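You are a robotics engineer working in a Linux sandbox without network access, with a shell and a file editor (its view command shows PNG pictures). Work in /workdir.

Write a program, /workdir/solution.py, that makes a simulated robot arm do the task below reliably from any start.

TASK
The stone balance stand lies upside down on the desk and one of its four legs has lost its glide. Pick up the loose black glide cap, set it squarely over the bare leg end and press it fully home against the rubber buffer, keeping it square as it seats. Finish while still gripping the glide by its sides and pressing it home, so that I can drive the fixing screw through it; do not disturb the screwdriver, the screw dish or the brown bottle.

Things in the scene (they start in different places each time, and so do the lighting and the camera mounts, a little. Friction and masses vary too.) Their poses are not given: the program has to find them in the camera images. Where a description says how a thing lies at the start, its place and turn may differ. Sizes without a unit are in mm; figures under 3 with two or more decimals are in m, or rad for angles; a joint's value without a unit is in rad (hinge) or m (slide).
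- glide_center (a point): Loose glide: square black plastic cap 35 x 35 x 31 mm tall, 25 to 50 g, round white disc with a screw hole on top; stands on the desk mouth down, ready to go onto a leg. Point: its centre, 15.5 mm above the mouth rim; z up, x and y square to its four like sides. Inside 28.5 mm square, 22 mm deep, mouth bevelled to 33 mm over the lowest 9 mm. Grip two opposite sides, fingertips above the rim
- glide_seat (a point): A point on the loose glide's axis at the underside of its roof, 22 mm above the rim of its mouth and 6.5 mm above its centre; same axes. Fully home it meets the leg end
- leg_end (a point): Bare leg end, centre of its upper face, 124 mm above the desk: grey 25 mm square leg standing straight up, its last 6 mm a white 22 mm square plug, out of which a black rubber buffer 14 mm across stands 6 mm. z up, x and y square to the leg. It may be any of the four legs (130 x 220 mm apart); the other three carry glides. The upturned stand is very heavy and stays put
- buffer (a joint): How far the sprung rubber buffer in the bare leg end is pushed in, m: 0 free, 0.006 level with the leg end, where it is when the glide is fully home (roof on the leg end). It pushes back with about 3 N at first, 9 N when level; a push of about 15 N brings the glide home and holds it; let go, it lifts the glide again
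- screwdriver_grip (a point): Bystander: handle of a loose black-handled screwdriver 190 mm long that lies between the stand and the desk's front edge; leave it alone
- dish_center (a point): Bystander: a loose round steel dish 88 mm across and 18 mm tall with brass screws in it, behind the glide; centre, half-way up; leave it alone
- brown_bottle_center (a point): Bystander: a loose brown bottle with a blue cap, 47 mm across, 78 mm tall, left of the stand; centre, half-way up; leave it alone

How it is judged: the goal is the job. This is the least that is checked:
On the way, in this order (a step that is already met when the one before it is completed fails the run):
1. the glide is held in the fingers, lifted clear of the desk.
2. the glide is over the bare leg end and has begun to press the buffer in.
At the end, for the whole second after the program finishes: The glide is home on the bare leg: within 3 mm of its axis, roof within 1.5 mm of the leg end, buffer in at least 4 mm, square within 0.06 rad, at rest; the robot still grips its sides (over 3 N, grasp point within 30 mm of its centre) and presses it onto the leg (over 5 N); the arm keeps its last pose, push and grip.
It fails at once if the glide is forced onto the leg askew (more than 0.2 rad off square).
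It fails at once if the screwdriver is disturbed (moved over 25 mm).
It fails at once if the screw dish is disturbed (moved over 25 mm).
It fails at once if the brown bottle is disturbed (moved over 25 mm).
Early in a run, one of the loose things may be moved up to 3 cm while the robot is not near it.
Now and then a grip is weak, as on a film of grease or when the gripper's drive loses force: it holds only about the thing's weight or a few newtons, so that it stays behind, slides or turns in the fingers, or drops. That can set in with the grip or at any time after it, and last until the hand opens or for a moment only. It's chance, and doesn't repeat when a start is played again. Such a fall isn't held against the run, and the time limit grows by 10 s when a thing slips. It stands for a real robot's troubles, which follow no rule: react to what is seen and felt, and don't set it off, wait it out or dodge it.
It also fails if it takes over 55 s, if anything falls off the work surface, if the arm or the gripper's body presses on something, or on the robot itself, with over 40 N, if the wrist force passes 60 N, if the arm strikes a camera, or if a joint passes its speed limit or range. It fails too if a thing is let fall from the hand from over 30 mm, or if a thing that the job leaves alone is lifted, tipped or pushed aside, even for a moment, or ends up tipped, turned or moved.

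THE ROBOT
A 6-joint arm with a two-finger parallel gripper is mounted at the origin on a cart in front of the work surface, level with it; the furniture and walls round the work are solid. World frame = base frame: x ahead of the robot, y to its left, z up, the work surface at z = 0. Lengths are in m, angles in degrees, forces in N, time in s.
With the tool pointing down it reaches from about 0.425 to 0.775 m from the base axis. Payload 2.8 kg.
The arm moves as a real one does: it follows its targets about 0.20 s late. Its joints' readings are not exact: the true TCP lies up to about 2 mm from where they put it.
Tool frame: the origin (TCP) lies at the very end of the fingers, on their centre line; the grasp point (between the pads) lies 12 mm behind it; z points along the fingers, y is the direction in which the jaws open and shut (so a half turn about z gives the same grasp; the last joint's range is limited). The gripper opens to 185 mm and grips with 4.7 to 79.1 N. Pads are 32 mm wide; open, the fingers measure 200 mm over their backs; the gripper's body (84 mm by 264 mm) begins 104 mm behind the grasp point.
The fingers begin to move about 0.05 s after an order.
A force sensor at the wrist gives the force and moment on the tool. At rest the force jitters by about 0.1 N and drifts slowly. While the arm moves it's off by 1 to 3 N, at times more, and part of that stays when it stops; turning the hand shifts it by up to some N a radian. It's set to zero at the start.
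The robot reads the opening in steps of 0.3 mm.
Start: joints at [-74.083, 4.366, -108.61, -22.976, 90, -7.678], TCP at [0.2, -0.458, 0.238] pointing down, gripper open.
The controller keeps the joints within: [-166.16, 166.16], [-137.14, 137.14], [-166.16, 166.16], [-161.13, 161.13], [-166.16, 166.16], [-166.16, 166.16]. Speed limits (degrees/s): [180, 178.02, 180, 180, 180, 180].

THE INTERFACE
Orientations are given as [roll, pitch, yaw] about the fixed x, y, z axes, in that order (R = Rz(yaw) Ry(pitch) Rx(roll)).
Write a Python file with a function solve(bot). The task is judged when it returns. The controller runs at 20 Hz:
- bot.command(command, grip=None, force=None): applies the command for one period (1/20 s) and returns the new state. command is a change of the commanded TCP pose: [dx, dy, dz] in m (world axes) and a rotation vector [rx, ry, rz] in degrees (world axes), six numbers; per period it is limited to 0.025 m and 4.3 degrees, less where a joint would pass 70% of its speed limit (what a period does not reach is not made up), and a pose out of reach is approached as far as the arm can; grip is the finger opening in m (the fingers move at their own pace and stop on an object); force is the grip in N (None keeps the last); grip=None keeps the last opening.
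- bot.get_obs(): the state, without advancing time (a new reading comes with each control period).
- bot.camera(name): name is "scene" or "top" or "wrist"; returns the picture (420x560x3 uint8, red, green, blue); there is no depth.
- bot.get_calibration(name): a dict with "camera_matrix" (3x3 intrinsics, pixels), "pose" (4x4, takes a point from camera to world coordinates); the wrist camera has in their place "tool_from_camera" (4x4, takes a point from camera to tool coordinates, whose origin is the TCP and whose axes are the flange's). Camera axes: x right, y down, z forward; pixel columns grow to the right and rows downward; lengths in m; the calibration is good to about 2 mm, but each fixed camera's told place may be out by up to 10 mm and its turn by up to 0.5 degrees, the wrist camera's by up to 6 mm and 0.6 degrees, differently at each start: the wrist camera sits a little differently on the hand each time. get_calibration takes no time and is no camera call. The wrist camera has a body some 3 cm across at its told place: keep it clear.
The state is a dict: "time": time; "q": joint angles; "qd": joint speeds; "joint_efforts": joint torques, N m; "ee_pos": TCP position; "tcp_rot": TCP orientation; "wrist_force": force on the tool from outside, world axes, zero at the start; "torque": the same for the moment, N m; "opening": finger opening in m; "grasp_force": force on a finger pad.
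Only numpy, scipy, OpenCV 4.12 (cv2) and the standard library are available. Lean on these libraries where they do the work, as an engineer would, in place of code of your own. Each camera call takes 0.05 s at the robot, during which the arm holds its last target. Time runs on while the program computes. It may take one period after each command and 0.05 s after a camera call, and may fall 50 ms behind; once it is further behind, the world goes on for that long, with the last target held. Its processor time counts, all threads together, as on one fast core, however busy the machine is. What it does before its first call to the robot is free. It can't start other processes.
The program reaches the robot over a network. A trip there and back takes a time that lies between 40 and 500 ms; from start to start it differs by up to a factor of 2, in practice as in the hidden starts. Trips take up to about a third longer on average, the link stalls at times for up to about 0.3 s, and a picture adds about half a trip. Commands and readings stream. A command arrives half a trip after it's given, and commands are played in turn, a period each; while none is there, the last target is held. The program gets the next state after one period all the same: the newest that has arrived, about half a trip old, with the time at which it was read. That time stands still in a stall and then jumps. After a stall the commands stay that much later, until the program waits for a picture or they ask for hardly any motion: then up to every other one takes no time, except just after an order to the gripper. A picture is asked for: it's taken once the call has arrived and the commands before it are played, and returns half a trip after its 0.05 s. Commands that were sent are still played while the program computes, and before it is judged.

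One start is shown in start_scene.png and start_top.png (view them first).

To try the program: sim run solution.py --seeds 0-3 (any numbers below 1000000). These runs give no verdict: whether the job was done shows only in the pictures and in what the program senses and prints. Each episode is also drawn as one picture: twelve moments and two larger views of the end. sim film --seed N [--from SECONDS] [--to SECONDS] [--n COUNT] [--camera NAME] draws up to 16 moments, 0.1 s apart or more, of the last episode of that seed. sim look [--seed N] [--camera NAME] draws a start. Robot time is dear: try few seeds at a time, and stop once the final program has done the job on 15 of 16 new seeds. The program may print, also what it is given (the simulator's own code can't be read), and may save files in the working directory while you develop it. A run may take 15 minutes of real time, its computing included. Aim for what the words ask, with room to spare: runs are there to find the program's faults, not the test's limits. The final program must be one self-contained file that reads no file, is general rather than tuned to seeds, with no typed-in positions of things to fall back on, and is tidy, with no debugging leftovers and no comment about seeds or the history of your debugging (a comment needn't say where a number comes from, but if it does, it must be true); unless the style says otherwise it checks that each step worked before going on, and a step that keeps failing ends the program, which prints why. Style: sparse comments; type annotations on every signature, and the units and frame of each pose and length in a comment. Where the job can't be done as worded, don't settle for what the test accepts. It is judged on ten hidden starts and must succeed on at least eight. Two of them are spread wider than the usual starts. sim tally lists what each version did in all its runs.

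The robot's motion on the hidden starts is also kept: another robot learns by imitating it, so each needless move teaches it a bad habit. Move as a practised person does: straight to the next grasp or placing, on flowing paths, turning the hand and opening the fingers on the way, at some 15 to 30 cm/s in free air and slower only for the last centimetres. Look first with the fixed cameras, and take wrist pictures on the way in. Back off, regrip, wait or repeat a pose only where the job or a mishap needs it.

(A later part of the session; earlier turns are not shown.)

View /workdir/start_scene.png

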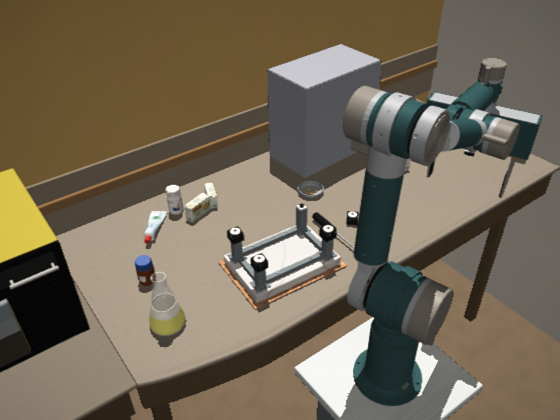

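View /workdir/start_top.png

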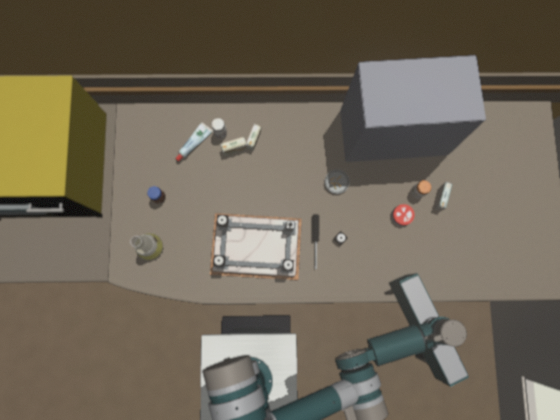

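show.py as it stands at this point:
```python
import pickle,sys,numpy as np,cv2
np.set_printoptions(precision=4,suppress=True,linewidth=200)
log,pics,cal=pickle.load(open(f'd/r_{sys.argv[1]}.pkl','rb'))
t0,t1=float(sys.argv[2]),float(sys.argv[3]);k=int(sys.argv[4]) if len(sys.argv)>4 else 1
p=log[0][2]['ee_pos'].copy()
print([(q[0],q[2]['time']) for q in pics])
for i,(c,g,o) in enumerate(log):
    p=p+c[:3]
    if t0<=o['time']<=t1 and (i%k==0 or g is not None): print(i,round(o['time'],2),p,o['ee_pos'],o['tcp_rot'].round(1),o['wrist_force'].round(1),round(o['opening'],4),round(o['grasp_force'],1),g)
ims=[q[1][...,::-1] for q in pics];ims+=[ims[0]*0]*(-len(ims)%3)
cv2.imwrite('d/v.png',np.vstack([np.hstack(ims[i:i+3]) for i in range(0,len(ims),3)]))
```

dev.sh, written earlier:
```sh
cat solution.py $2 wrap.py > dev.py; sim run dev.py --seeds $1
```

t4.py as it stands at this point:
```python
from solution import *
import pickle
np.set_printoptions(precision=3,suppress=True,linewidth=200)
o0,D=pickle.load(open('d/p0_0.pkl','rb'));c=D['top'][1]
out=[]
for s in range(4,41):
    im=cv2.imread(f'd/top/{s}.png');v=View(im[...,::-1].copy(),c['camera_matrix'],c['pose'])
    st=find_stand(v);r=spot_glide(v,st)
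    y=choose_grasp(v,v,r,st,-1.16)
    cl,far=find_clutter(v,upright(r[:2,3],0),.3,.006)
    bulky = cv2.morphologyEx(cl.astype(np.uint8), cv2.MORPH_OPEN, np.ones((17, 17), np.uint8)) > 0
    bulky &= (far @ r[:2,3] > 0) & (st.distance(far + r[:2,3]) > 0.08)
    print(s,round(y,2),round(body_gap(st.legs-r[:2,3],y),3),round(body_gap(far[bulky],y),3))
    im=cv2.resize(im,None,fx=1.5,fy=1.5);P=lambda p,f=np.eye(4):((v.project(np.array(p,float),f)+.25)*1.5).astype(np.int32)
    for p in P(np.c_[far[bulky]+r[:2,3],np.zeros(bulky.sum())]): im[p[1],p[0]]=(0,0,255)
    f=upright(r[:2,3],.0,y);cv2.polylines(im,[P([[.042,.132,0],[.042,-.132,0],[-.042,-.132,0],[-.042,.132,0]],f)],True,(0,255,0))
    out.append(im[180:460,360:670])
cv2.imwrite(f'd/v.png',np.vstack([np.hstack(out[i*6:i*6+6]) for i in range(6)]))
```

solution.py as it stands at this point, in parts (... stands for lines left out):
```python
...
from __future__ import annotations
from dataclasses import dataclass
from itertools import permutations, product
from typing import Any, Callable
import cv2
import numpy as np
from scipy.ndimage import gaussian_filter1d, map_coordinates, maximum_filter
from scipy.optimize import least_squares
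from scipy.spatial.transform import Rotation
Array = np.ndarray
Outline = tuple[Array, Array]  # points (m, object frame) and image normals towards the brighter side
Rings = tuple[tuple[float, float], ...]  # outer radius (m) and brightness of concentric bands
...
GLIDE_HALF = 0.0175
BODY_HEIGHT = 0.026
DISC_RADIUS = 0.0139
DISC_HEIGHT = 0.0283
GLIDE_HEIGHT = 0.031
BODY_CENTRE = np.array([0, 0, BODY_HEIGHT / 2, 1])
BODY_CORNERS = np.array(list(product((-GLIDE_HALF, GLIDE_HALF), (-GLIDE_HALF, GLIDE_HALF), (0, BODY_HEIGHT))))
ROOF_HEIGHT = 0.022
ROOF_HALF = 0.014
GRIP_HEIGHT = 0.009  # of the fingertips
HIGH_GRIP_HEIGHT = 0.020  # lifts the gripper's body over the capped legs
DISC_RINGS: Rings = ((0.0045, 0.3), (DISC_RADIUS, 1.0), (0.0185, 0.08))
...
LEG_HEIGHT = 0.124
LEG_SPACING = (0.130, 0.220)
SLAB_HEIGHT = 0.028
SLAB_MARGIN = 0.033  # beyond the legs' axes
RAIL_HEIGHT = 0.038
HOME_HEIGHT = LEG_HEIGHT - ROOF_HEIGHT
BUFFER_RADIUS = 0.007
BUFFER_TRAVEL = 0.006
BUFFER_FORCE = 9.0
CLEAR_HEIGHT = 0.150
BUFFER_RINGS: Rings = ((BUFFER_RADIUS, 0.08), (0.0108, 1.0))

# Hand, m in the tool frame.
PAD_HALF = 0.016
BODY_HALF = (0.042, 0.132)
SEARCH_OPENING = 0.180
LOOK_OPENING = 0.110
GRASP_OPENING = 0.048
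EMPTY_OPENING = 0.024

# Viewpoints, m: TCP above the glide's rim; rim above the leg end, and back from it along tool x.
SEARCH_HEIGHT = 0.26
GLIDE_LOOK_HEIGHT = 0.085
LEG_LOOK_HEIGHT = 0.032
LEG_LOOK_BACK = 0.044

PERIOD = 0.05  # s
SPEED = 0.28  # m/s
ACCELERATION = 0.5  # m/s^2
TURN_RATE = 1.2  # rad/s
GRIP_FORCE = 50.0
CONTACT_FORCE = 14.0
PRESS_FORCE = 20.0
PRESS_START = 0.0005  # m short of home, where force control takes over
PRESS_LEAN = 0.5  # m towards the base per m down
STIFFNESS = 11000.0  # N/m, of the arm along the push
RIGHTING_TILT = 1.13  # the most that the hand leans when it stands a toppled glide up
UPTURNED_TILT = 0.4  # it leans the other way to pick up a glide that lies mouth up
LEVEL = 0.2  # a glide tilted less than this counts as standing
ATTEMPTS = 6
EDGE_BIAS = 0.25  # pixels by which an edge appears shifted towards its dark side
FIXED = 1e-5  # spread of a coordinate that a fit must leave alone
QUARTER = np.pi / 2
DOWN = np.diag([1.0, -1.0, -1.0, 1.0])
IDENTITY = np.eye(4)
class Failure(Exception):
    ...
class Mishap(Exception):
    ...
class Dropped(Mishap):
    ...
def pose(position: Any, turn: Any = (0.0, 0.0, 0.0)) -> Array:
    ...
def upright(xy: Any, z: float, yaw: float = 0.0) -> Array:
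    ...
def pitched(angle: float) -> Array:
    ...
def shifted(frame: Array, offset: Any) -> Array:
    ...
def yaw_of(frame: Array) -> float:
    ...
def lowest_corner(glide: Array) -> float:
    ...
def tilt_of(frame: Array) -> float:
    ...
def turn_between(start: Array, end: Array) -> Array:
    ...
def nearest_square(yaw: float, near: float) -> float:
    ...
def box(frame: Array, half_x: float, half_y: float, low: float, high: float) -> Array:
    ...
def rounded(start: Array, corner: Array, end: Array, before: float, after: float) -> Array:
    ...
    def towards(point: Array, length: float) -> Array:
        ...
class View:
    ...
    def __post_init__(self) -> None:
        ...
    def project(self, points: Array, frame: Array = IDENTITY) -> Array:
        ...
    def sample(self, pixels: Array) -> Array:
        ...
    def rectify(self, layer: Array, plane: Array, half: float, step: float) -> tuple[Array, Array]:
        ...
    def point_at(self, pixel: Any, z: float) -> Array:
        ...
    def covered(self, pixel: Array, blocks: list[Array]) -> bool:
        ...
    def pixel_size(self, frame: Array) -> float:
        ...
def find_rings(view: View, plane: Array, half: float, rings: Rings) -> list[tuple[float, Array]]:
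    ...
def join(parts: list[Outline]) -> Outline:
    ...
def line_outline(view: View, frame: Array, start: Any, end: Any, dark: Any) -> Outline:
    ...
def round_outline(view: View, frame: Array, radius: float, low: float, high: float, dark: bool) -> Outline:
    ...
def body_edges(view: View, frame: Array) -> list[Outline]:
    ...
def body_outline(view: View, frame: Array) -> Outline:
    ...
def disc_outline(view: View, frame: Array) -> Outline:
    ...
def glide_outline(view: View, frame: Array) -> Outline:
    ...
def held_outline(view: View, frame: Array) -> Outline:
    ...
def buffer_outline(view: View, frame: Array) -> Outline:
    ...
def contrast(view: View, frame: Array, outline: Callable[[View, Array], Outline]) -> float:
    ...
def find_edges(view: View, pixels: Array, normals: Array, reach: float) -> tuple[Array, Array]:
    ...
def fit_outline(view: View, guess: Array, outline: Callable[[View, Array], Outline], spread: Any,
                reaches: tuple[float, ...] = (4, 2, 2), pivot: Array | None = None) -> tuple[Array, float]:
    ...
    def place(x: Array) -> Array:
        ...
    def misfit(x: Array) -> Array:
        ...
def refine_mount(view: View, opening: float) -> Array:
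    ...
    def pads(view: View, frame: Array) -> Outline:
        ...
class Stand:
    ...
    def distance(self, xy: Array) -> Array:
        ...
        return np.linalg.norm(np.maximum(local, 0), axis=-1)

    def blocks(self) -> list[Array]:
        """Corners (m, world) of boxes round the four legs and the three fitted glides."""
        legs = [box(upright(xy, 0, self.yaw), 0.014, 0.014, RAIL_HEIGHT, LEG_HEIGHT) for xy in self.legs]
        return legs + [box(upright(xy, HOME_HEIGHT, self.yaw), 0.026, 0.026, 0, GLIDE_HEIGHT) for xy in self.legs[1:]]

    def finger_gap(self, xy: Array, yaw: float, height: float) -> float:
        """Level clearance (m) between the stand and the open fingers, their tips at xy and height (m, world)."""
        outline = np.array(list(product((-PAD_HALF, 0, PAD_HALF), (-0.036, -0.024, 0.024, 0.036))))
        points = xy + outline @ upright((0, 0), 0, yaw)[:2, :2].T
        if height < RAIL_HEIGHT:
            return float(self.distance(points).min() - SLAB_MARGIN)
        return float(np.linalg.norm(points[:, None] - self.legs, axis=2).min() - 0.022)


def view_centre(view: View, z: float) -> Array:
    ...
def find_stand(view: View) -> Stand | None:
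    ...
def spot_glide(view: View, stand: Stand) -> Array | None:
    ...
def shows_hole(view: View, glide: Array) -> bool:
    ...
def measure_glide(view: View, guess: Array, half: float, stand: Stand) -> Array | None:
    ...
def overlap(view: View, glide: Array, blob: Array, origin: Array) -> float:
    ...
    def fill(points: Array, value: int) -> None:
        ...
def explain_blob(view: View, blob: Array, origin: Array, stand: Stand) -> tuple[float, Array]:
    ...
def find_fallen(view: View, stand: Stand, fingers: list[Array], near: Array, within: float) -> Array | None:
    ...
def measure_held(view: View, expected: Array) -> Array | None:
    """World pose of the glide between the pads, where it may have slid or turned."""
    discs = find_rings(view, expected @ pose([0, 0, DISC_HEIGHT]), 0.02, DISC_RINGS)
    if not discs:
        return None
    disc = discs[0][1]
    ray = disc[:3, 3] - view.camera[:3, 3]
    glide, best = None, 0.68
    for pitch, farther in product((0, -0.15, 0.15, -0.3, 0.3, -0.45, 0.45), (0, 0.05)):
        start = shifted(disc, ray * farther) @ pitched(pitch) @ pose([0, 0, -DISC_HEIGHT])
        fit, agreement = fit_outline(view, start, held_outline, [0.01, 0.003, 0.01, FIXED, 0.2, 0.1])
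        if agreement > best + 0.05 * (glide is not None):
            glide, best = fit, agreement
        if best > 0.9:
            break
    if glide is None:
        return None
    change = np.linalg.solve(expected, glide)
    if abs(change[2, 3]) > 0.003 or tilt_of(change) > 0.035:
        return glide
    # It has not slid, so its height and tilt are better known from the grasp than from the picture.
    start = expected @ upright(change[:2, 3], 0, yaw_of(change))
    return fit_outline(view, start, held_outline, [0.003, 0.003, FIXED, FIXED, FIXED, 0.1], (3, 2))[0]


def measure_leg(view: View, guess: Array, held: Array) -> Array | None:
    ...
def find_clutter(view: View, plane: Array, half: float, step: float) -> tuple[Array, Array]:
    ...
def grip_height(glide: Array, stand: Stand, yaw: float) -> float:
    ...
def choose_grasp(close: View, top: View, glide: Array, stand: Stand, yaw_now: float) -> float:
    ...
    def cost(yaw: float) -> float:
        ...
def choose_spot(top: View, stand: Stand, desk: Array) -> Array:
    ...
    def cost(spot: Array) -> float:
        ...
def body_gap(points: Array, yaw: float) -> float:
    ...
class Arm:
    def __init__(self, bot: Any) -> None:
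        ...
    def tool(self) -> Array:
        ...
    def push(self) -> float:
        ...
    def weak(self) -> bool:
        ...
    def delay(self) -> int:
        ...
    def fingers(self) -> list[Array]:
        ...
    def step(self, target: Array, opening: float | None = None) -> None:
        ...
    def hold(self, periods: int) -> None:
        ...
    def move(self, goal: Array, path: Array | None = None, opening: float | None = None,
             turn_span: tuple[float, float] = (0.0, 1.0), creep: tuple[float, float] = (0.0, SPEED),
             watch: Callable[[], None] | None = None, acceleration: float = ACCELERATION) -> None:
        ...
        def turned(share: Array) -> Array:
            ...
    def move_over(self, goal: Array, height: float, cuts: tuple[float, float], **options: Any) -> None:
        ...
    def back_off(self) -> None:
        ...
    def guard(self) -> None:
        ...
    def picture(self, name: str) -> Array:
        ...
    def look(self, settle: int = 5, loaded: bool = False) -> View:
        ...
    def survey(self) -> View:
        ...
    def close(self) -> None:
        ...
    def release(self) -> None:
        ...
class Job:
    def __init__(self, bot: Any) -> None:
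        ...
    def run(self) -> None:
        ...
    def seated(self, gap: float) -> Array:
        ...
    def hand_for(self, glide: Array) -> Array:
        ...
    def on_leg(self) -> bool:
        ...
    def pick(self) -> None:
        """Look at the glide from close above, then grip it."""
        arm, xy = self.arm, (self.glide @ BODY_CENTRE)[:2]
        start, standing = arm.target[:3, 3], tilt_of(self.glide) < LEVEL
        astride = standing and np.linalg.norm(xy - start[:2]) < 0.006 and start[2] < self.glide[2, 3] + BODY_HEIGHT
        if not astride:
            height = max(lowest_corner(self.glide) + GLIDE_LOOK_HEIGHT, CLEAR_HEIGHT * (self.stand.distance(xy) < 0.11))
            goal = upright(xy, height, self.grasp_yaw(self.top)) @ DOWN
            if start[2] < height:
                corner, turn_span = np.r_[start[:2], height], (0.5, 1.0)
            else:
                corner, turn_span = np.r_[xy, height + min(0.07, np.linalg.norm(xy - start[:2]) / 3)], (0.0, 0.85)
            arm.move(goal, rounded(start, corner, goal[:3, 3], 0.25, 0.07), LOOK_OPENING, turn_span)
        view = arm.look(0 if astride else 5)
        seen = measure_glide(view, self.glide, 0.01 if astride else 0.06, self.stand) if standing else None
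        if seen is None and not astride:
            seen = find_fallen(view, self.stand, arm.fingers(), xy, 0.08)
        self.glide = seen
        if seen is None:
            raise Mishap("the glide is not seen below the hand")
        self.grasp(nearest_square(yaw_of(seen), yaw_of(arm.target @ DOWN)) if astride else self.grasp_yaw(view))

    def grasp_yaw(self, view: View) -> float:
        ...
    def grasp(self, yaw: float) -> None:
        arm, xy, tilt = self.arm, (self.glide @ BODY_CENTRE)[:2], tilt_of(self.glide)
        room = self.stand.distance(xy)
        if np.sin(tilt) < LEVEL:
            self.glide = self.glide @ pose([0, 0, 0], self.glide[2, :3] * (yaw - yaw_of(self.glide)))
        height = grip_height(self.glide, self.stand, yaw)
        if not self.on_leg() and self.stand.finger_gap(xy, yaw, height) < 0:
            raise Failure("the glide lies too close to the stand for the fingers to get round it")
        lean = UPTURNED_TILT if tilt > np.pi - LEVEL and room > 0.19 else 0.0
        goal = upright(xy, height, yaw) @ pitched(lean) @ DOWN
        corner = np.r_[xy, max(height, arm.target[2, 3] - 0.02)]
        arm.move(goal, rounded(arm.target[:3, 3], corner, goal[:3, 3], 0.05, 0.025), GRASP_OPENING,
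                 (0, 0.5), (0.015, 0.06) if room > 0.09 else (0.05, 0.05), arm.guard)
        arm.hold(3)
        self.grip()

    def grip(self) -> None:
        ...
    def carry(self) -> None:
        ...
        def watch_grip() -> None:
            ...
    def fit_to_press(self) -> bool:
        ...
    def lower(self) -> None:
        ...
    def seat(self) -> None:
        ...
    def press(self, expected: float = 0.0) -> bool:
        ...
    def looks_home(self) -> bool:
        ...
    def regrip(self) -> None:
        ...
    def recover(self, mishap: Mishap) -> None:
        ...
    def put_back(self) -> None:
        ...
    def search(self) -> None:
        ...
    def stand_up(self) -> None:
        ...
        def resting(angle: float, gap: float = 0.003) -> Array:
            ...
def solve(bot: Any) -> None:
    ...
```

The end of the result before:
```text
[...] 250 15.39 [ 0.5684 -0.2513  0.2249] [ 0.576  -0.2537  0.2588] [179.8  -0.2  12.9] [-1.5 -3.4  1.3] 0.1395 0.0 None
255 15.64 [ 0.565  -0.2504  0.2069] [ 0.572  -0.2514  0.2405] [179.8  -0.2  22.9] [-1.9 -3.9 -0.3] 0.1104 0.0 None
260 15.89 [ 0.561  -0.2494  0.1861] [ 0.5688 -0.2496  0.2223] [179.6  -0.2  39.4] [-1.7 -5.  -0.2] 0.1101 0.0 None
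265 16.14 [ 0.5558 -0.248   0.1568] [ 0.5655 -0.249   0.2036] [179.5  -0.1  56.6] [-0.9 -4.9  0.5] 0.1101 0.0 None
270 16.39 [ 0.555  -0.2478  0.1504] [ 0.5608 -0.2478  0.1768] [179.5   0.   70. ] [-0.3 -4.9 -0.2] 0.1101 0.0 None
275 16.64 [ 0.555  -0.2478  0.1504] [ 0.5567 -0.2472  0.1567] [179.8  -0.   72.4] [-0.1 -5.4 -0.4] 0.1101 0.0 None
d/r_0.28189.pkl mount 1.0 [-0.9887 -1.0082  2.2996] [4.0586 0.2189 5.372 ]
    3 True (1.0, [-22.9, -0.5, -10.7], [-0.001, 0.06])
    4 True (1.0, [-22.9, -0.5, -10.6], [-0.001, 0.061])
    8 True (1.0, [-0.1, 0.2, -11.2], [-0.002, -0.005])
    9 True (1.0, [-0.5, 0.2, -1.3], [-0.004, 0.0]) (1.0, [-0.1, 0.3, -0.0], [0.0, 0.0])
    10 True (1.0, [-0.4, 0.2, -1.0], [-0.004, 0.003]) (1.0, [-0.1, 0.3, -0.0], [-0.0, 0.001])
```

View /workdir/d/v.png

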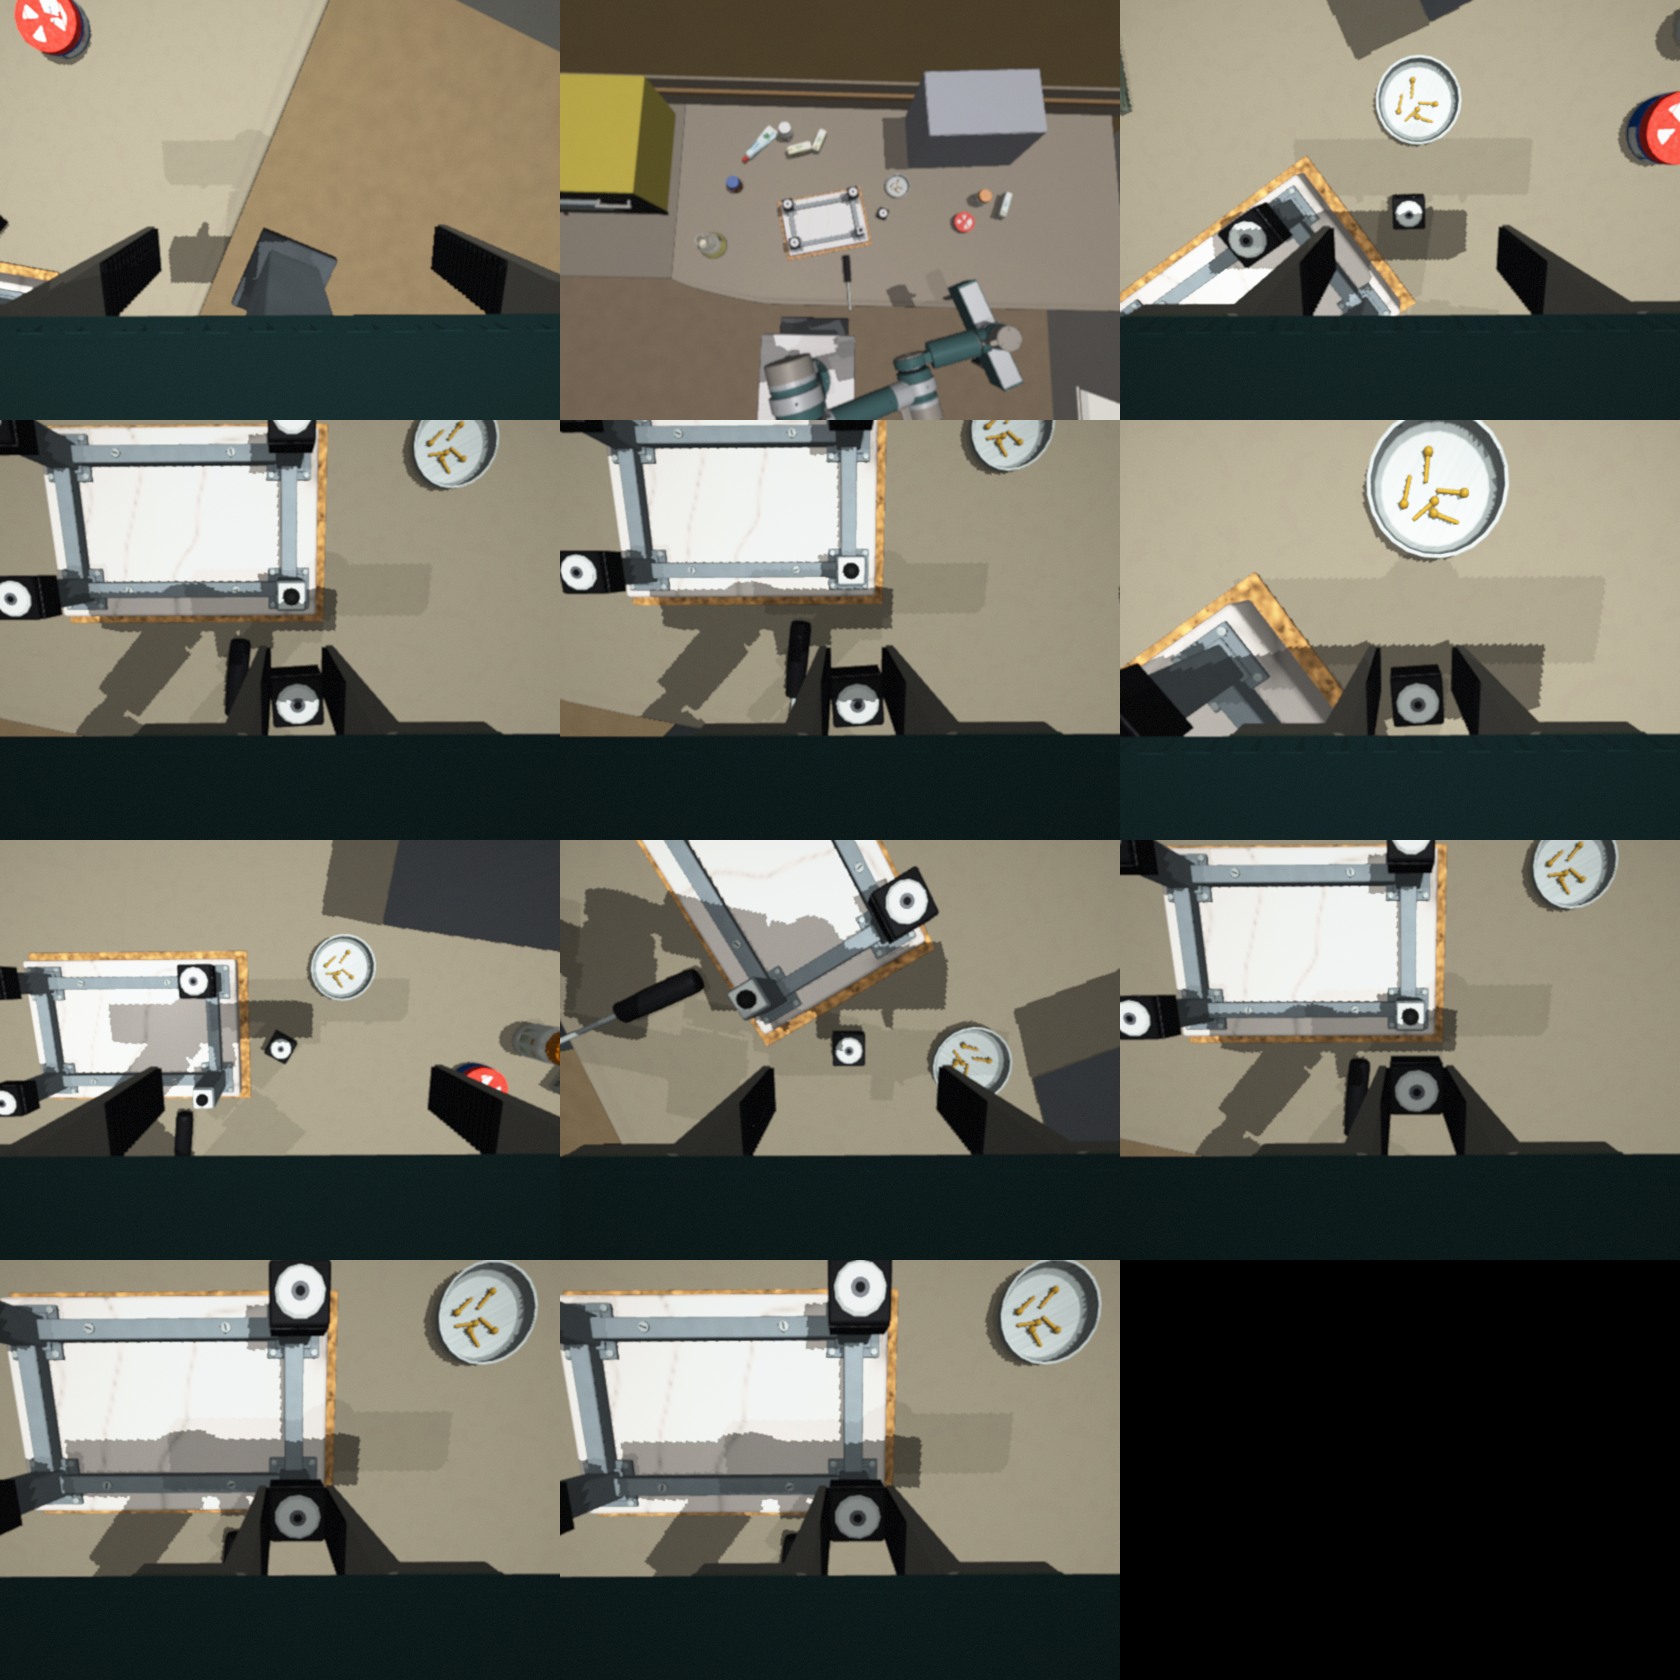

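```bash
cd /workdir; cat > t8.py <<'E'
exec(open('t5.py').read().split("a,b=V")[0])
a,b=V(0),V(5)
for name,(u,v),b in [('jar',(484,243),V(5)),('jar',(484,243),V(1)),('dish',(266,105),V(3))]:
    best=[]
    for z in np.arange(-.005,.12,.001):
        p=a.point_at((u,v),z)
        x,y=[w.rectify(w.grey,pose(p),.016,.001)[0].ravel() for w in(a,b)];best.append((np.corrcoef(x,y)[0,1],z,p))
    print(name,max(best,key=lambda t:t[0]))
E
python3 t8.py
```

```text
jar (np.float64(0.9796121867832177), np.float64(0.013000000000000001), array([ 0.5477, -0.5535,  0.013 ]))
jar (np.float64(0.9700088976989139), np.float64(0.028), array([ 0.5519, -0.5431,  0.028 ]))
dish (np.float64(0.9505363041697896), np.float64(0.0), array([ 0.6903, -0.2936,  0.    ]))
```

```bash
cd /workdir; cat > t8.py <<'E'
exec(open('t5.py').read().split("a,b=V")[0])
o0,D=pickle.load(open('d/p0_0.pkl','rb'));a=V(0);b=View(D['wrist'][0],K,tp(o0)@X);best=[]
for z in np.arange(-.005,.12,.001):
    p=a.point_at((484,243),z)
    x,y=[w.rectify(w.grey,pose(p),.016,.001)[0].ravel() for w in(a,b)];best.append((np.corrcoef(x,y)[0,1],z,p))
print(max(best,key=lambda t:t[0]))
E
python3 t8.py
```

```text
(np.float64(0.9165197288017187), np.float64(0.030000000000000002), array([ 0.5525, -0.5417,  0.03  ]))
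```

```bash
cd /workdir; python3 - <<'E'
s=open('solution.py').read()
def rep(a,b):
    global s
    assert s.count(a)==1,a
    s=s.replace(a,b)
rep("GLIDE_LOOK_HEIGHT = 0.085","GLIDE_LOOK_HEIGHT = 0.070")
rep("LOOK_OPENING = 0.110\n","LOOK_OPENING = 0.110\nNARROW_LOOK_OPENING = 0.075\n")
rep('''yaw: float, height: float) -> float:
        """Level clearance (m) between the stand and the open fingers, their tips at xy and height (m, world)."""
        outline = np.array(list(product((-PAD_HALF, 0, PAD_HALF), (-0.036, -0.024, 0.024, 0.036))))
''','''yaw: float, height: float, opening: float = GRASP_OPENING) -> float:
        """Level clearance (m) between the stand and the open fingers, their tips at xy and height (m, world)."""
        faces = [side * (opening / 2 + thickness) for side in (-1, 1) for thickness in (0, 0.012)]
        outline = np.array(list(product((-PAD_HALF, 0, PAD_HALF), faces)))
''')
rep('''            height = max(lowest_corner(self.glide) + GLIDE_LOOK_HEIGHT, CLEAR_HEIGHT * (self.stand.distance(xy) < 0.11))
            goal = upright(xy, height, self.grasp_yaw(self.top)) @ DOWN
''','''            height, yaw = lowest_corner(self.glide) + GLIDE_LOOK_HEIGHT, self.grasp_yaw(self.top)
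            for opening in (LOOK_OPENING, NARROW_LOOK_OPENING):
                if self.stand.finger_gap(xy, yaw, height, opening) > 0.022:
                    break
            else:
                height, opening = max(height, CLEAR_HEIGHT), LOOK_OPENING
            goal = upright(xy, height, yaw) @ DOWN
''')
rep("0.25, 0.07), LOOK_OPENING, turn_span)","0.25, 0.07), opening, turn_span)")
rep('''        corner = np.r_[xy, max(height, arm.target[2, 3] - 0.02)]
        arm.move(goal, rounded(arm.target[:3, 3], corner, goal[:3, 3], 0.05, 0.025), GRASP_OPENING,
                 (0, 0.5), (0.015, 0.06) if room > 0.09 else (0.05, 0.05), arm.guard)
''','''        start = arm.target[:3, 3]
        corner = np.r_[xy, max(height, start[2] - 0.006)]
        level = np.linalg.norm(xy - start[:2]) + 0.025  # m of path within which the hand lines up
        arm.move(goal, rounded(start, corner, goal[:3, 3], 0.05, 0.024), GRASP_OPENING,
                 (0, level / (level + max(0.0, start[2] - height - 0.025))),
                 (0.025, 0.07) if room > 0.07 else (0.05, 0.05), arm.guard, 0.7 * ACCELERATION)
''')
rep("pose([0, 0, DISC_HEIGHT]), 0.02, DISC_RINGS)","pose([0, 0, DISC_HEIGHT]), 0.03, DISC_RINGS)")
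open('solution.py','w').write(s)
E
sh dev.sh 101,9,104,105,106,107 | grep -v drawn
```

```text
seed 101: ran (15.31 s, 0.14 s of it while the program computed)
  peaks (forces smoothed over 0.04 s; joint_speed as a share of its limit): {'wrist_N': 18.99, 'joint_speed': 0.34}
  printed:
    Taking a fresh grip on the leg.
    The glide sits 0.4 mm off the leg's axis, -0.0 mm from home and 0.004 rad off square.
    The glide is home, pressed with 17.1 N and gripped with 50 N.
    log 0.28189 trip 0.22
seed 9: ran (14.57 s, 0.14 s of it while the program computed)
  peaks (forces smoothed over 0.04 s; joint_speed as a share of its limit): {'wrist_N': 19.12, 'joint_speed': 0.4}
  printed:
    The glide sits 0.9 mm off the leg's axis, 0.5 mm from home and 0.008 rad off square.
    The glide is home, pressed with 17.7 N and gripped with 50 N.
    log 0.28016 trip 0.17
seed 104: ran (13.86 s, 0.16 s of it while the program computed)
  peaks (forces smoothed over 0.04 s; joint_speed as a share of its limit): {'wrist_N': 19.66, 'joint_speed': 0.33}
  printed:
    The glide sits 0.4 mm off the leg's axis, -0.4 mm from home and 0.008 rad off square.
    The glide is home, pressed with 18.6 N and gripped with 50 N.
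    log 0.27789 trip 0.24
seed 105: ran (14.95 s, 0.15 s of it while the program computed)
  peaks (forces smoothed over 0.04 s; joint_speed as a share of its limit): {'wrist_N': 20.41, 'joint_speed': 0.24}
  printed:
    The glide sits 0.6 mm off the leg's axis, -0.4 mm from home and 0.009 rad off square.
    The glide is home, pressed with 18.8 N and gripped with 50 N.
    log 0.29225 trip 0.27
seed 106: ran (13.89 s, 0.14 s of it while the program computed)
  peaks (forces smoothed over 0.04 s; joint_speed as a share of its limit): {'wrist_N': 20.15, 'joint_speed': 0.21}
  printed:
    The glide sits 1.2 mm off the leg's axis, -0.4 mm from home and 0.007 rad off square.
    The glide is home, pressed with 18.8 N and gripped with 50 N.
    log 0.26914 trip 0.21
seed 107: ran (14.35 s, 0.14 s of it while the program computed)
  peaks (forces smoothed over 0.04 s; joint_speed as a share of its limit): {'wrist_N': 18.15, 'joint_speed': 0.23}
  printed:
    The glide sits 0.8 mm off the leg's axis, -0.6 mm from home and 0.009 rad off square.
    The glide is home, pressed with 17.7 N and gripped with 50 N.
    log 0.27893 trip 0.20
6 run
```

```bash
cd /workdir; cat solution.py | sed -n '1,420p'
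```

```bash
cd /workdir; cat solution.py | sed -n '420,1000p'
```

```bash
cd /workdir; python3 show.py 0.28016 3.4 7 2 | cut -c1-130; python3 show.py 0.27893 8 13 3 | cut -c1-130
```

```text
"""Fit the loose glide onto the bare leg of the upturned stand and hold it pressed home.

Lengths are in m, angles in rad, forces in N. Poses are 4x4 matrices, in the world frame unless a
comment says otherwise. The glide's frame lies at the centre of its mouth rim, z towards its disc.
"""
from __future__ import annotations

from dataclasses import dataclass
from itertools import permutations, product
from typing import Any, Callable

import cv2
import numpy as np
from scipy.ndimage import gaussian_filter1d, map_coordinates, maximum_filter
from scipy.optimize import least_squares
from scipy.spatial.transform import Rotation

Array = np.ndarray
Outline = tuple[Array, Array]  # points (m, object frame) and image normals towards the brighter side
Rings = tuple[tuple[float, float], ...]  # outer radius (m) and brightness of concentric bands

# Glide, m in its own frame.
GLIDE_HALF = 0.0175
BODY_HEIGHT = 0.026
DISC_RADIUS = 0.0139
DISC_HEIGHT = 0.0283
GLIDE_HEIGHT = 0.031
BODY_CENTRE = np.array([0, 0, BODY_HEIGHT / 2, 1])
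BODY_CORNERS = np.array(list(product((-GLIDE_HALF, GLIDE_HALF), (-GLIDE_HALF, GLIDE_HALF), (0, BODY_HEIGHT))))
ROOF_HEIGHT = 0.022
ROOF_HALF = 0.014
GRIP_HEIGHT = 0.009  # of the fingertips
HIGH_GRIP_HEIGHT = 0.020  # lifts the gripper's body over the capped legs
DISC_RINGS: Rings = ((0.0045, 0.3), (DISC_RADIUS, 1.0), (0.0185, 0.08))

# Stand, m; heights above the desk.
LEG_HEIGHT = 0.124
LEG_SPACING = (0.130, 0.220)
SLAB_HEIGHT = 0.028
SLAB_MARGIN = 0.033  # beyond the legs' axes
RAIL_HEIGHT = 0.038
HOME_HEIGHT = LEG_HEIGHT - ROOF_HEIGHT
BUFFER_RADIUS = 0.007
BUFFER_TRAVEL = 0.006
BUFFER_FORCE = 9.0
CLEAR_HEIGHT = 0.150
BUFFER_RINGS: Rings = ((BUFFER_RADIUS, 0.08), (0.0108, 1.0))

# Hand, m in the tool frame.
PAD_HALF = 0.016
BODY_HALF = (0.042, 0.132)
SEARCH_OPENING = 0.180
LOOK_OPENING = 0.110
NARROW_LOOK_OPENING = 0.075
GRASP_OPENING = 0.048
EMPTY_OPENING = 0.024

# Viewpoints, m: TCP above the glide's rim; rim above the leg end, and back from it along tool x.
SEARCH_HEIGHT = 0.26
GLIDE_LOOK_HEIGHT = 0.070
LEG_LOOK_HEIGHT = 0.032
LEG_LOOK_BACK = 0.044

PERIOD = 0.05  # s
SPEED = 0.28  # m/s
ACCELERATION = 0.5  # m/s^2
TURN_RATE = 1.2  # rad/s
GRIP_FORCE = 50.0
CONTACT_FORCE = 14.0
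PRESS_FORCE = 20.0
PRESS_START = 0.0005  # m short of home, where force control takes over
PRESS_LEAN = 0.5  # m towards the base per m down
STIFFNESS = 11000.0  # N/m, of the arm along the push
RIGHTING_TILT = 1.13  # the most that the hand leans when it stands a toppled glide up
UPTURNED_TILT = 0.4  # it leans the other way to pick up a glide that lies mouth up
LEVEL = 0.2  # a glide tilted less than this counts as standing
ATTEMPTS = 6

EDGE_BIAS = 0.25  # pixels by which an edge appears shifted towards its dark side
FIXED = 1e-5  # spread of a coordinate that a fit must leave alone
QUARTER = np.pi / 2
DOWN = np.diag([1.0, -1.0, -1.0, 1.0])
IDENTITY = np.eye(4)


class Failure(Exception):
    """A step that cannot be made to work."""


class Mishap(Exception):
    """A step that went wrong and may be tried again."""


class Dropped(Mishap):
    """The glide has left the fingers."""


# Geometry

def pose(position: Any, turn: Any = (0.0, 0.0, 0.0)) -> Array:
    """Pose from a position (m) and a rotation vector (rad), both in the parent frame."""
    out = np.eye(4)
    out[:3, :3] = cv2.Rodrigues(np.array(turn, float))[0]
    out[:3, 3] = position
    return out


def upright(xy: Any, z: float, yaw: float = 0.0) -> Array:
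    """World pose with z up, at xy and height z (m)."""
    return pose([xy[0], xy[1], z], [0.0, 0.0, yaw])


def pitched(angle: float) -> Array:
    return pose([0.0, 0.0, 0.0], [0.0, angle, 0.0])


def shifted(frame: Array, offset: Any) -> Array:
    """The pose moved by an offset (m) in its parent's axes."""
    return pose(offset) @ frame


def yaw_of(frame: Array) -> float:
    """Yaw (rad) of a pose whose y axis is about level."""
    return float(np.arctan2(-frame[0, 1], frame[1, 1]))


def lowest_corner(glide: Array) -> float:
    """Height (m, world) of the glide's lowest corner."""
    return float(np.min(BODY_CORNERS * [1, 1, GLIDE_HEIGHT / BODY_HEIGHT] @ glide[2, :3]) + glide[2, 3])


def tilt_of(frame: Array) -> float:
    return float(np.arccos(np.clip(frame[2, 2], -1, 1)))


def turn_between(start: Array, end: Array) -> Array:
    """Rotation vector (rad, parent axes) that takes one pose's orientation to the other's."""
    return Rotation.from_matrix(end[:3, :3] @ start[:3, :3].T).as_rotvec()


def nearest_square(yaw: float, near: float) -> float:
    """The yaw, changed by whole quarter turns to lie closest to another."""
    return yaw + QUARTER * round((near - yaw) / QUARTER)


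def box(frame: Array, half_x: float, half_y: float, low: float, high: float) -> Array:
    """Corners (m, parent frame) of a box on a frame's z axis."""
    return np.array(list(product((-half_x, half_x), (-half_y, half_y), (low, high), [1.0]))) @ frame[:3].T


def rounded(start: Array, corner: Array, end: Array, before: float, after: float) -> Array:
    """Path (m, world) via a corner that is cut from a length before it to a length after it."""
    def towards(point: Array, length: float) -> Array:
        return corner + (point - corner) * min(1.0, length / max(np.linalg.norm(point - corner), 1e-9))

    u = np.linspace(0, 1, 40)[:, None]
    bend = (1 - u) ** 2 * towards(start, before) + 2 * u * (1 - u) * corner + u ** 2 * towards(end, after)
    return np.vstack([start, bend, end])


# Vision

@dataclass
class View:
    image: Array
    matrix: Array
    camera: Array  # camera pose in the frame in which things are measured

    def __post_init__(self) -> None:
        self.grey = cv2.cvtColor(self.image.astype(np.float32), cv2.COLOR_RGB2GRAY)
        self.projection = self.matrix @ np.linalg.inv(self.camera)[:3]

    def project(self, points: Array, frame: Array = IDENTITY) -> Array:
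        """Pixels of points (m, in the given frame)."""
        m = self.projection @ frame
        p = points @ m[:, :3].T + m[:, 3]
        return p[..., :2] / p[..., 2:]

    def sample(self, pixels: Array) -> Array:
        return map_coordinates(self.grey, [pixels[..., 1], pixels[..., 0]], order=1, mode="nearest")

    def rectify(self, layer: Array, plane: Array, half: float, step: float) -> tuple[Array, Array]:
        """A layer resampled on a frame's xy plane, and each sample's place (m, in that frame)."""
        count = int(half / step)
        grid = np.array([[step, 0, -count * step], [0, step, -count * step], [0, 0, 0], [0, 0, 1]])
        flat = cv2.warpPerspective(layer, self.projection @ plane @ grid, (2 * count + 1,) * 2,
                                   flags=cv2.INTER_LINEAR | cv2.WARP_INVERSE_MAP, borderMode=cv2.BORDER_REPLICATE)
        axis = np.arange(-count, count + 1) * step
        return flat, np.dstack(np.meshgrid(axis, axis))

    def point_at(self, pixel: Any, z: float) -> Array:
        """Point (m, the view's frame) where a pixel's ray meets the height z."""
        ray = self.camera[:3, :3] @ np.linalg.solve(self.matrix, [pixel[0], pixel[1], 1.0])
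        return self.camera[:3, 3] + ray * (z - self.camera[2, 3]) / ray[2]

    def covered(self, pixel: Array, blocks: list[Array]) -> bool:
        """Whether a pixel lies on any of the boxes given by their corners (m, the view's frame)."""
        hulls = (cv2.convexHull(self.project(corners).astype(np.float32)) for corners in blocks)
        return any(cv2.pointPolygonTest(hull, (float(pixel[0]), float(pixel[1])), False) > 0 for hull in hulls)

    def pixel_size(self, frame: Array) -> float:
        """Width (m) that one pixel covers at a frame's origin."""
        return float((self.projection @ frame[:, 3])[2] / self.matrix[0, 0])


def find_rings(view: View, plane: Array, half: float, rings: Rings) -> list[tuple[float, Array]]:
    """Likeness and pose of bullseye patterns within half (m) of a plane's origin, best first."""
    blur = 0.8 * view.pixel_size(plane)
    step, outer = 0.8 * blur, rings[-1][0]
    axis = np.arange(-int(outer / step) - 4, int(outer / step) + 5) * step
    radius = np.hypot(*np.meshgrid(axis, axis))
    shape = np.select([radius < r for r, _ in rings], [b for _, b in rings], 0.4)
    template = np.log(cv2.GaussianBlur(shape, (0, 0), blur / step))
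    weight = (radius < outer) / np.sum(radius < outer)
    template -= np.sum(template * weight)
    template /= np.sqrt(np.sum(template ** 2 * weight))

    flat, places = view.rectify(np.log(view.grey + 8), plane, half + outer, step)
    variance = cv2.filter2D(flat ** 2, -1, weight) - cv2.filter2D(flat, -1, weight) ** 2
    score = cv2.filter2D(flat, -1, template * weight) / np.sqrt(variance + 0.04)
    peaks = (score > 0.25) & (score == maximum_filter(score, int(0.02 / step)))
    peaks &= np.abs(places).max(axis=2) < half
    found = []
    for row, column in np.argwhere(peaks):
        near = np.s_[row - 2:row + 3, column - 2:column + 3]
        xy = np.average(places[near], axis=(0, 1), weights=np.maximum(score[near] - 0.6 * score[row, column], 0))
        found.append((float(score[row, column]), plane @ pose([*xy, 0])))
    return sorted(found, key=lambda item: -item[0])


def join(parts: list[Outline]) -> Outline:
    return np.vstack([p for p, _ in parts]), np.vstack([n for _, n in parts])


def line_outline(view: View, frame: Array, start: Any, end: Any, dark: Any) -> Outline:
    """Straight edge with a point on its dark side (all m, in the given frame)."""
    a, b, inside = view.project(np.array([start, end, dark]), frame)
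    normal = np.array([b[1] - a[1], a[0] - b[0]]) / np.linalg.norm(b - a)
    points = np.linspace(start, end, 16)[2:-2]
    return points, np.tile(normal * np.sign(normal @ (a - inside)), (len(points), 1))


def round_outline(view: View, frame: Array, radius: float, low: float, high: float, dark: bool) -> Outline:
    """Silhouette of a cylinder on the frame's z axis, between two heights (m)."""
    angle = np.arange(36) * 2 * np.pi / 36
    outward = np.c_[np.cos(angle), np.sin(angle), np.zeros_like(angle)]
    eye = np.linalg.solve(frame, view.camera[:, 3])[:3]
    points = outward * radius
    points[:, 2] = np.where(outward @ eye > radius, low, high)
    normals = view.project(points + 1e-3 * outward, frame) - view.project(points, frame)
    return points, normals / np.linalg.norm(normals, axis=1, keepdims=True) * (1 if dark else -1)


def body_edges(view: View, frame: Array) -> list[Outline]:
    hull = BODY_CORNERS[cv2.convexHull(view.project(BODY_CORNERS, frame).astype(np.float32), returnPoints=False)[:, 0]]
    return [line_outline(view, frame, a, b, BODY_CENTRE[:3]) for a, b in zip(hull, np.roll(hull, 1, axis=0))
            if np.linalg.norm(np.subtract(*view.project(np.array([a, b]), frame))) * view.pixel_size(frame) > 0.015]


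def body_outline(view: View, frame: Array) -> Outline:
    return join(body_edges(view, frame))


def disc_outline(view: View, frame: Array) -> Outline:
    return round_outline(view, frame, DISC_RADIUS, DISC_HEIGHT, DISC_HEIGHT, dark=False)


def glide_outline(view: View, frame: Array) -> Outline:
    return join(body_edges(view, frame) + [disc_outline(view, frame)])


def held_outline(view: View, frame: Array) -> Outline:
    """The glide's outline without the two sides that the pads cover."""
    free = [(p, n) for p, n in body_edges(view, frame) if np.ptp(p[:, 1]) > GLIDE_HALF]
    return join(free + [disc_outline(view, frame)])


def buffer_outline(view: View, frame: Array) -> Outline:
    return round_outline(view, frame, BUFFER_RADIUS, 0.0, BUFFER_TRAVEL, dark=True)


def contrast(view: View, frame: Array, outline: Callable[[View, Array], Outline]) -> float:
    points, normals = outline(view, frame)
    pixels = view.project(points, frame)
    ratio = (view.sample(pixels + 2 * normals) + 8) / (view.sample(pixels - 2 * normals) + 8)
    return float(np.mean(np.clip(np.log(ratio), -1, 1)))


def find_edges(view: View, pixels: Array, normals: Array, reach: float) -> tuple[Array, Array]:
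    """Pixel of the best dark-to-bright step along each normal, and whether it is a clear one."""
    steps = np.arange(-reach - 1, reach + 1.01, 0.125)
    profile = view.sample(pixels[:, None] + steps[:, None] * normals[:, None])
    slope = gaussian_filter1d(profile, 5, axis=1, order=1, mode="nearest") * 8
    crest = slope == maximum_filter(slope, (1, 9))
    merit = np.where(crest, slope / (profile + 25), 0)[:, 4:-4]
    best = 4 + np.argmax(merit, axis=1)
    return pixels + (steps[best] + EDGE_BIAS)[:, None] * normals, merit.max(axis=1) > 0.06


def fit_outline(view: View, guess: Array, outline: Callable[[View, Array], Outline], spread: Any,
                reaches: tuple[float, ...] = (4, 2, 2), pivot: Array | None = None) -> tuple[Array, float]:
    """Pose that lays an outline on the picture's edges, and the share of the outline that agrees.

    spread is how far the guess may be out: three shifts (m) and three turns (rad) in the pivot's frame.
    """
    pivot = guess if pivot is None else pivot
    local = np.linalg.solve(pivot, guess)

    def place(x: Array) -> Array:
        change = x * spread
        return pivot @ pose(change[:3], change[3:]) @ local

    def misfit(x: Array) -> Array:
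        return np.sum((view.project(points, place(x)) - edges) * normals, axis=1)

    x = np.zeros(6)
    for reach in reaches:
        points, normals = outline(view, place(x))
        edges, clear = find_edges(view, view.project(points, place(x)), normals, reach)
        x = least_squares(lambda v: np.r_[misfit(v) * clear, 0.5 * v], x, loss="soft_l1",
                          f_scale=0.2 * reach, max_nfev=8, ftol=1e-3).x
    return place(x), float(np.mean(clear & (np.abs(misfit(x)) < 0.8)))


def refine_mount(view: View, opening: float) -> Array:
    """Wrist camera's pose in the tool frame, corrected by the edges of the open pads (opening in m)."""
    def pads(view: View, frame: Array) -> Outline:
        return join([line_outline(view, frame, (-PAD_HALF, y, 0), end, (0, y, -0.012))
                     for y in (-opening / 2, opening / 2) for end in ((PAD_HALF, y, 0), (-PAD_HALF, y, -0.05))])

    tool, agreement = fit_outline(view, IDENTITY, pads, [0.004] * 3 + [0.006] * 3, (14, 8, 4, 2), view.camera)
    return np.linalg.solve(tool, view.camera) if agreement > 0.7 else view.camera


@dataclass
class Stand:
    legs: Array  # xy of the four legs (m, world), the bare one first
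    yaw: float

    def distance(self, xy: Array) -> Array:
        """Distance (m) of world points from the rectangle through the legs."""
        axes = upright((0, 0), 0, self.yaw)[:2, :2]
        local = np.abs((xy - self.legs.mean(axis=0)) @ axes) - np.array(LEG_SPACING) / 2
        return np.linalg.norm(np.maximum(local, 0), axis=-1)

    def blocks(self) -> list[Array]:
        """Corners (m, world) of boxes round the four legs and the three fitted glides."""
        legs = [box(upright(xy, 0, self.yaw), 0.014, 0.014, RAIL_HEIGHT, LEG_HEIGHT) for xy in self.legs]
        return legs + [box(upright(xy, HOME_HEIGHT, self.yaw), 0.026, 0.026, 0, GLIDE_HEIGHT) for xy in self.legs[1:]]

    def finger_gap(self, xy: Array, yaw: float, height: float, opening: float = GRASP_OPENING) -> float:
        """Level clearance (m) between the stand and the open fingers, their tips at xy and height (m, world)."""
        faces = [side * (opening / 2 + thickness) for side in (-1, 1) for thickness in (0, 0.012)]
        outline = np.array(list(product((-PAD_HALF, 0, PAD_HALF), faces)))
        points = xy + outline @ upright((0, 0), 0, yaw)[:2, :2].T
        if height < RAIL_HEIGHT:
            return float(self.distance(points).min() - SLAB_MARGIN)
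        return float(np.linalg.norm(points[:, None] - self.legs, axis=2).min() - 0.022)


def view_centre(view: View, z: float) -> Array:
    """Level frame where the optical axis meets the height z (m, world)."""
    return pose(view.point_at(view.matrix[:2, 2], z))


def find_stand(view: View) -> Stand | None:
    """Three capped legs form a right angle round the pale slab; the bare leg is the fourth corner."""
    discs = find_rings(view, view_centre(view, HOME_HEIGHT + DISC_HEIGHT), 0.5, DISC_RINGS)[:12]
    short, long = LEG_SPACING
    best, stand = -np.inf, None
    for trio in permutations(discs, 3):
        corner, near, far = (frame[:2, 3] for _, frame in trio)
        a, b = near - corner, far - corner
        if max(abs(np.hypot(*a) - short), abs(np.hypot(*b) - long), abs(a @ b) / long) > 0.009:
            continue
        side = np.sign(a[0] * b[1] - a[1] * b[0])
        along = short * a + long * side * np.array([b[1], -b[0]])
        along /= np.hypot(*along)
        a, b = short * along, long * side * np.array([-along[1], along[0]])
        legs = (corner + near - a + far - b) / 3 + np.array([a + b, a, b, [0, 0]])
        slab, _ = view.rectify(view.grey, upright(legs.mean(axis=0), SLAB_HEIGHT), 0.04, 0.005)
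        buffers = find_rings(view, upright(legs[0], LEG_HEIGHT), 0.008, BUFFER_RINGS)
        merit = sum(score for score, _ in [*trio, *buffers[:1]]) + np.log(slab.mean() + 1)
        if merit > best:
            best, stand = merit, Stand(legs, float(np.arctan2(along[1], along[0])))
    return stand


def spot_glide(view: View, stand: Stand) -> Array | None:
    """Rough world pose of the glide standing on the desk, from a fixed camera."""
    for score, disc in find_rings(view, view_centre(view, DISC_HEIGHT), 0.65, DISC_RINGS):
        xy = disc[:2, 3]
        if score > 0.5 and stand.distance(xy) > 0.05 and 0.3 < np.hypot(*xy) < 0.85:
            angle = np.arange(48) * 2 * np.pi / 48
            ring = np.c_[0.021 * np.cos(angle), 0.021 * np.sin(angle), np.full(48, 0.6 * BODY_HEIGHT)]
            darkness = -np.log(view.sample(view.project(ring, upright(xy, 0))) + 8)
            return upright(xy, 0, np.angle(np.sum(darkness * np.exp(4j * angle))) / 4 + QUARTER / 2)
    return None


def shows_hole(view: View, glide: Array) -> bool:
    """Whether the screw hole is seen in the disc; the pale inside of an upturned glide has none."""
    ring = [(0.009 * np.cos(a), 0.009 * np.sin(a), GLIDE_HEIGHT) for a in np.arange(8) * np.pi / 4]
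    grey = view.sample(view.project(np.array([(0, 0, GLIDE_HEIGHT), *ring]), glide))
    return bool(grey[0] < 0.8 * np.median(grey[1:]))


def measure_glide(view: View, guess: Array, half: float, stand: Stand) -> Array | None:
    """World pose of the loose glide, upright at the guess's height and within half (m) of it."""
    z = guess[2, 3]
    for score, disc in find_rings(view, upright(guess[:2, 3], z + DISC_HEIGHT), half, DISC_RINGS)[:6]:
        supported = (z > 0.02) == (stand.distance(disc[:2, 3]) < SLAB_MARGIN)
        if score < 0.5 or not supported or view.covered(view.project(disc[:3, 3]), stand.blocks()[4:]):
            continue
        turns = [upright(disc[:2, 3], z, yaw) for yaw in np.arange(18) * QUARTER / 18]
        start = max(turns, key=lambda frame: contrast(view, frame, glide_outline))
        glide, agreement = fit_outline(view, start, glide_outline, [0.005, 0.005, FIXED, FIXED, FIXED, 0.2])
        if agreement > 0.6 and shows_hole(view, glide):
            return glide
    return None
```

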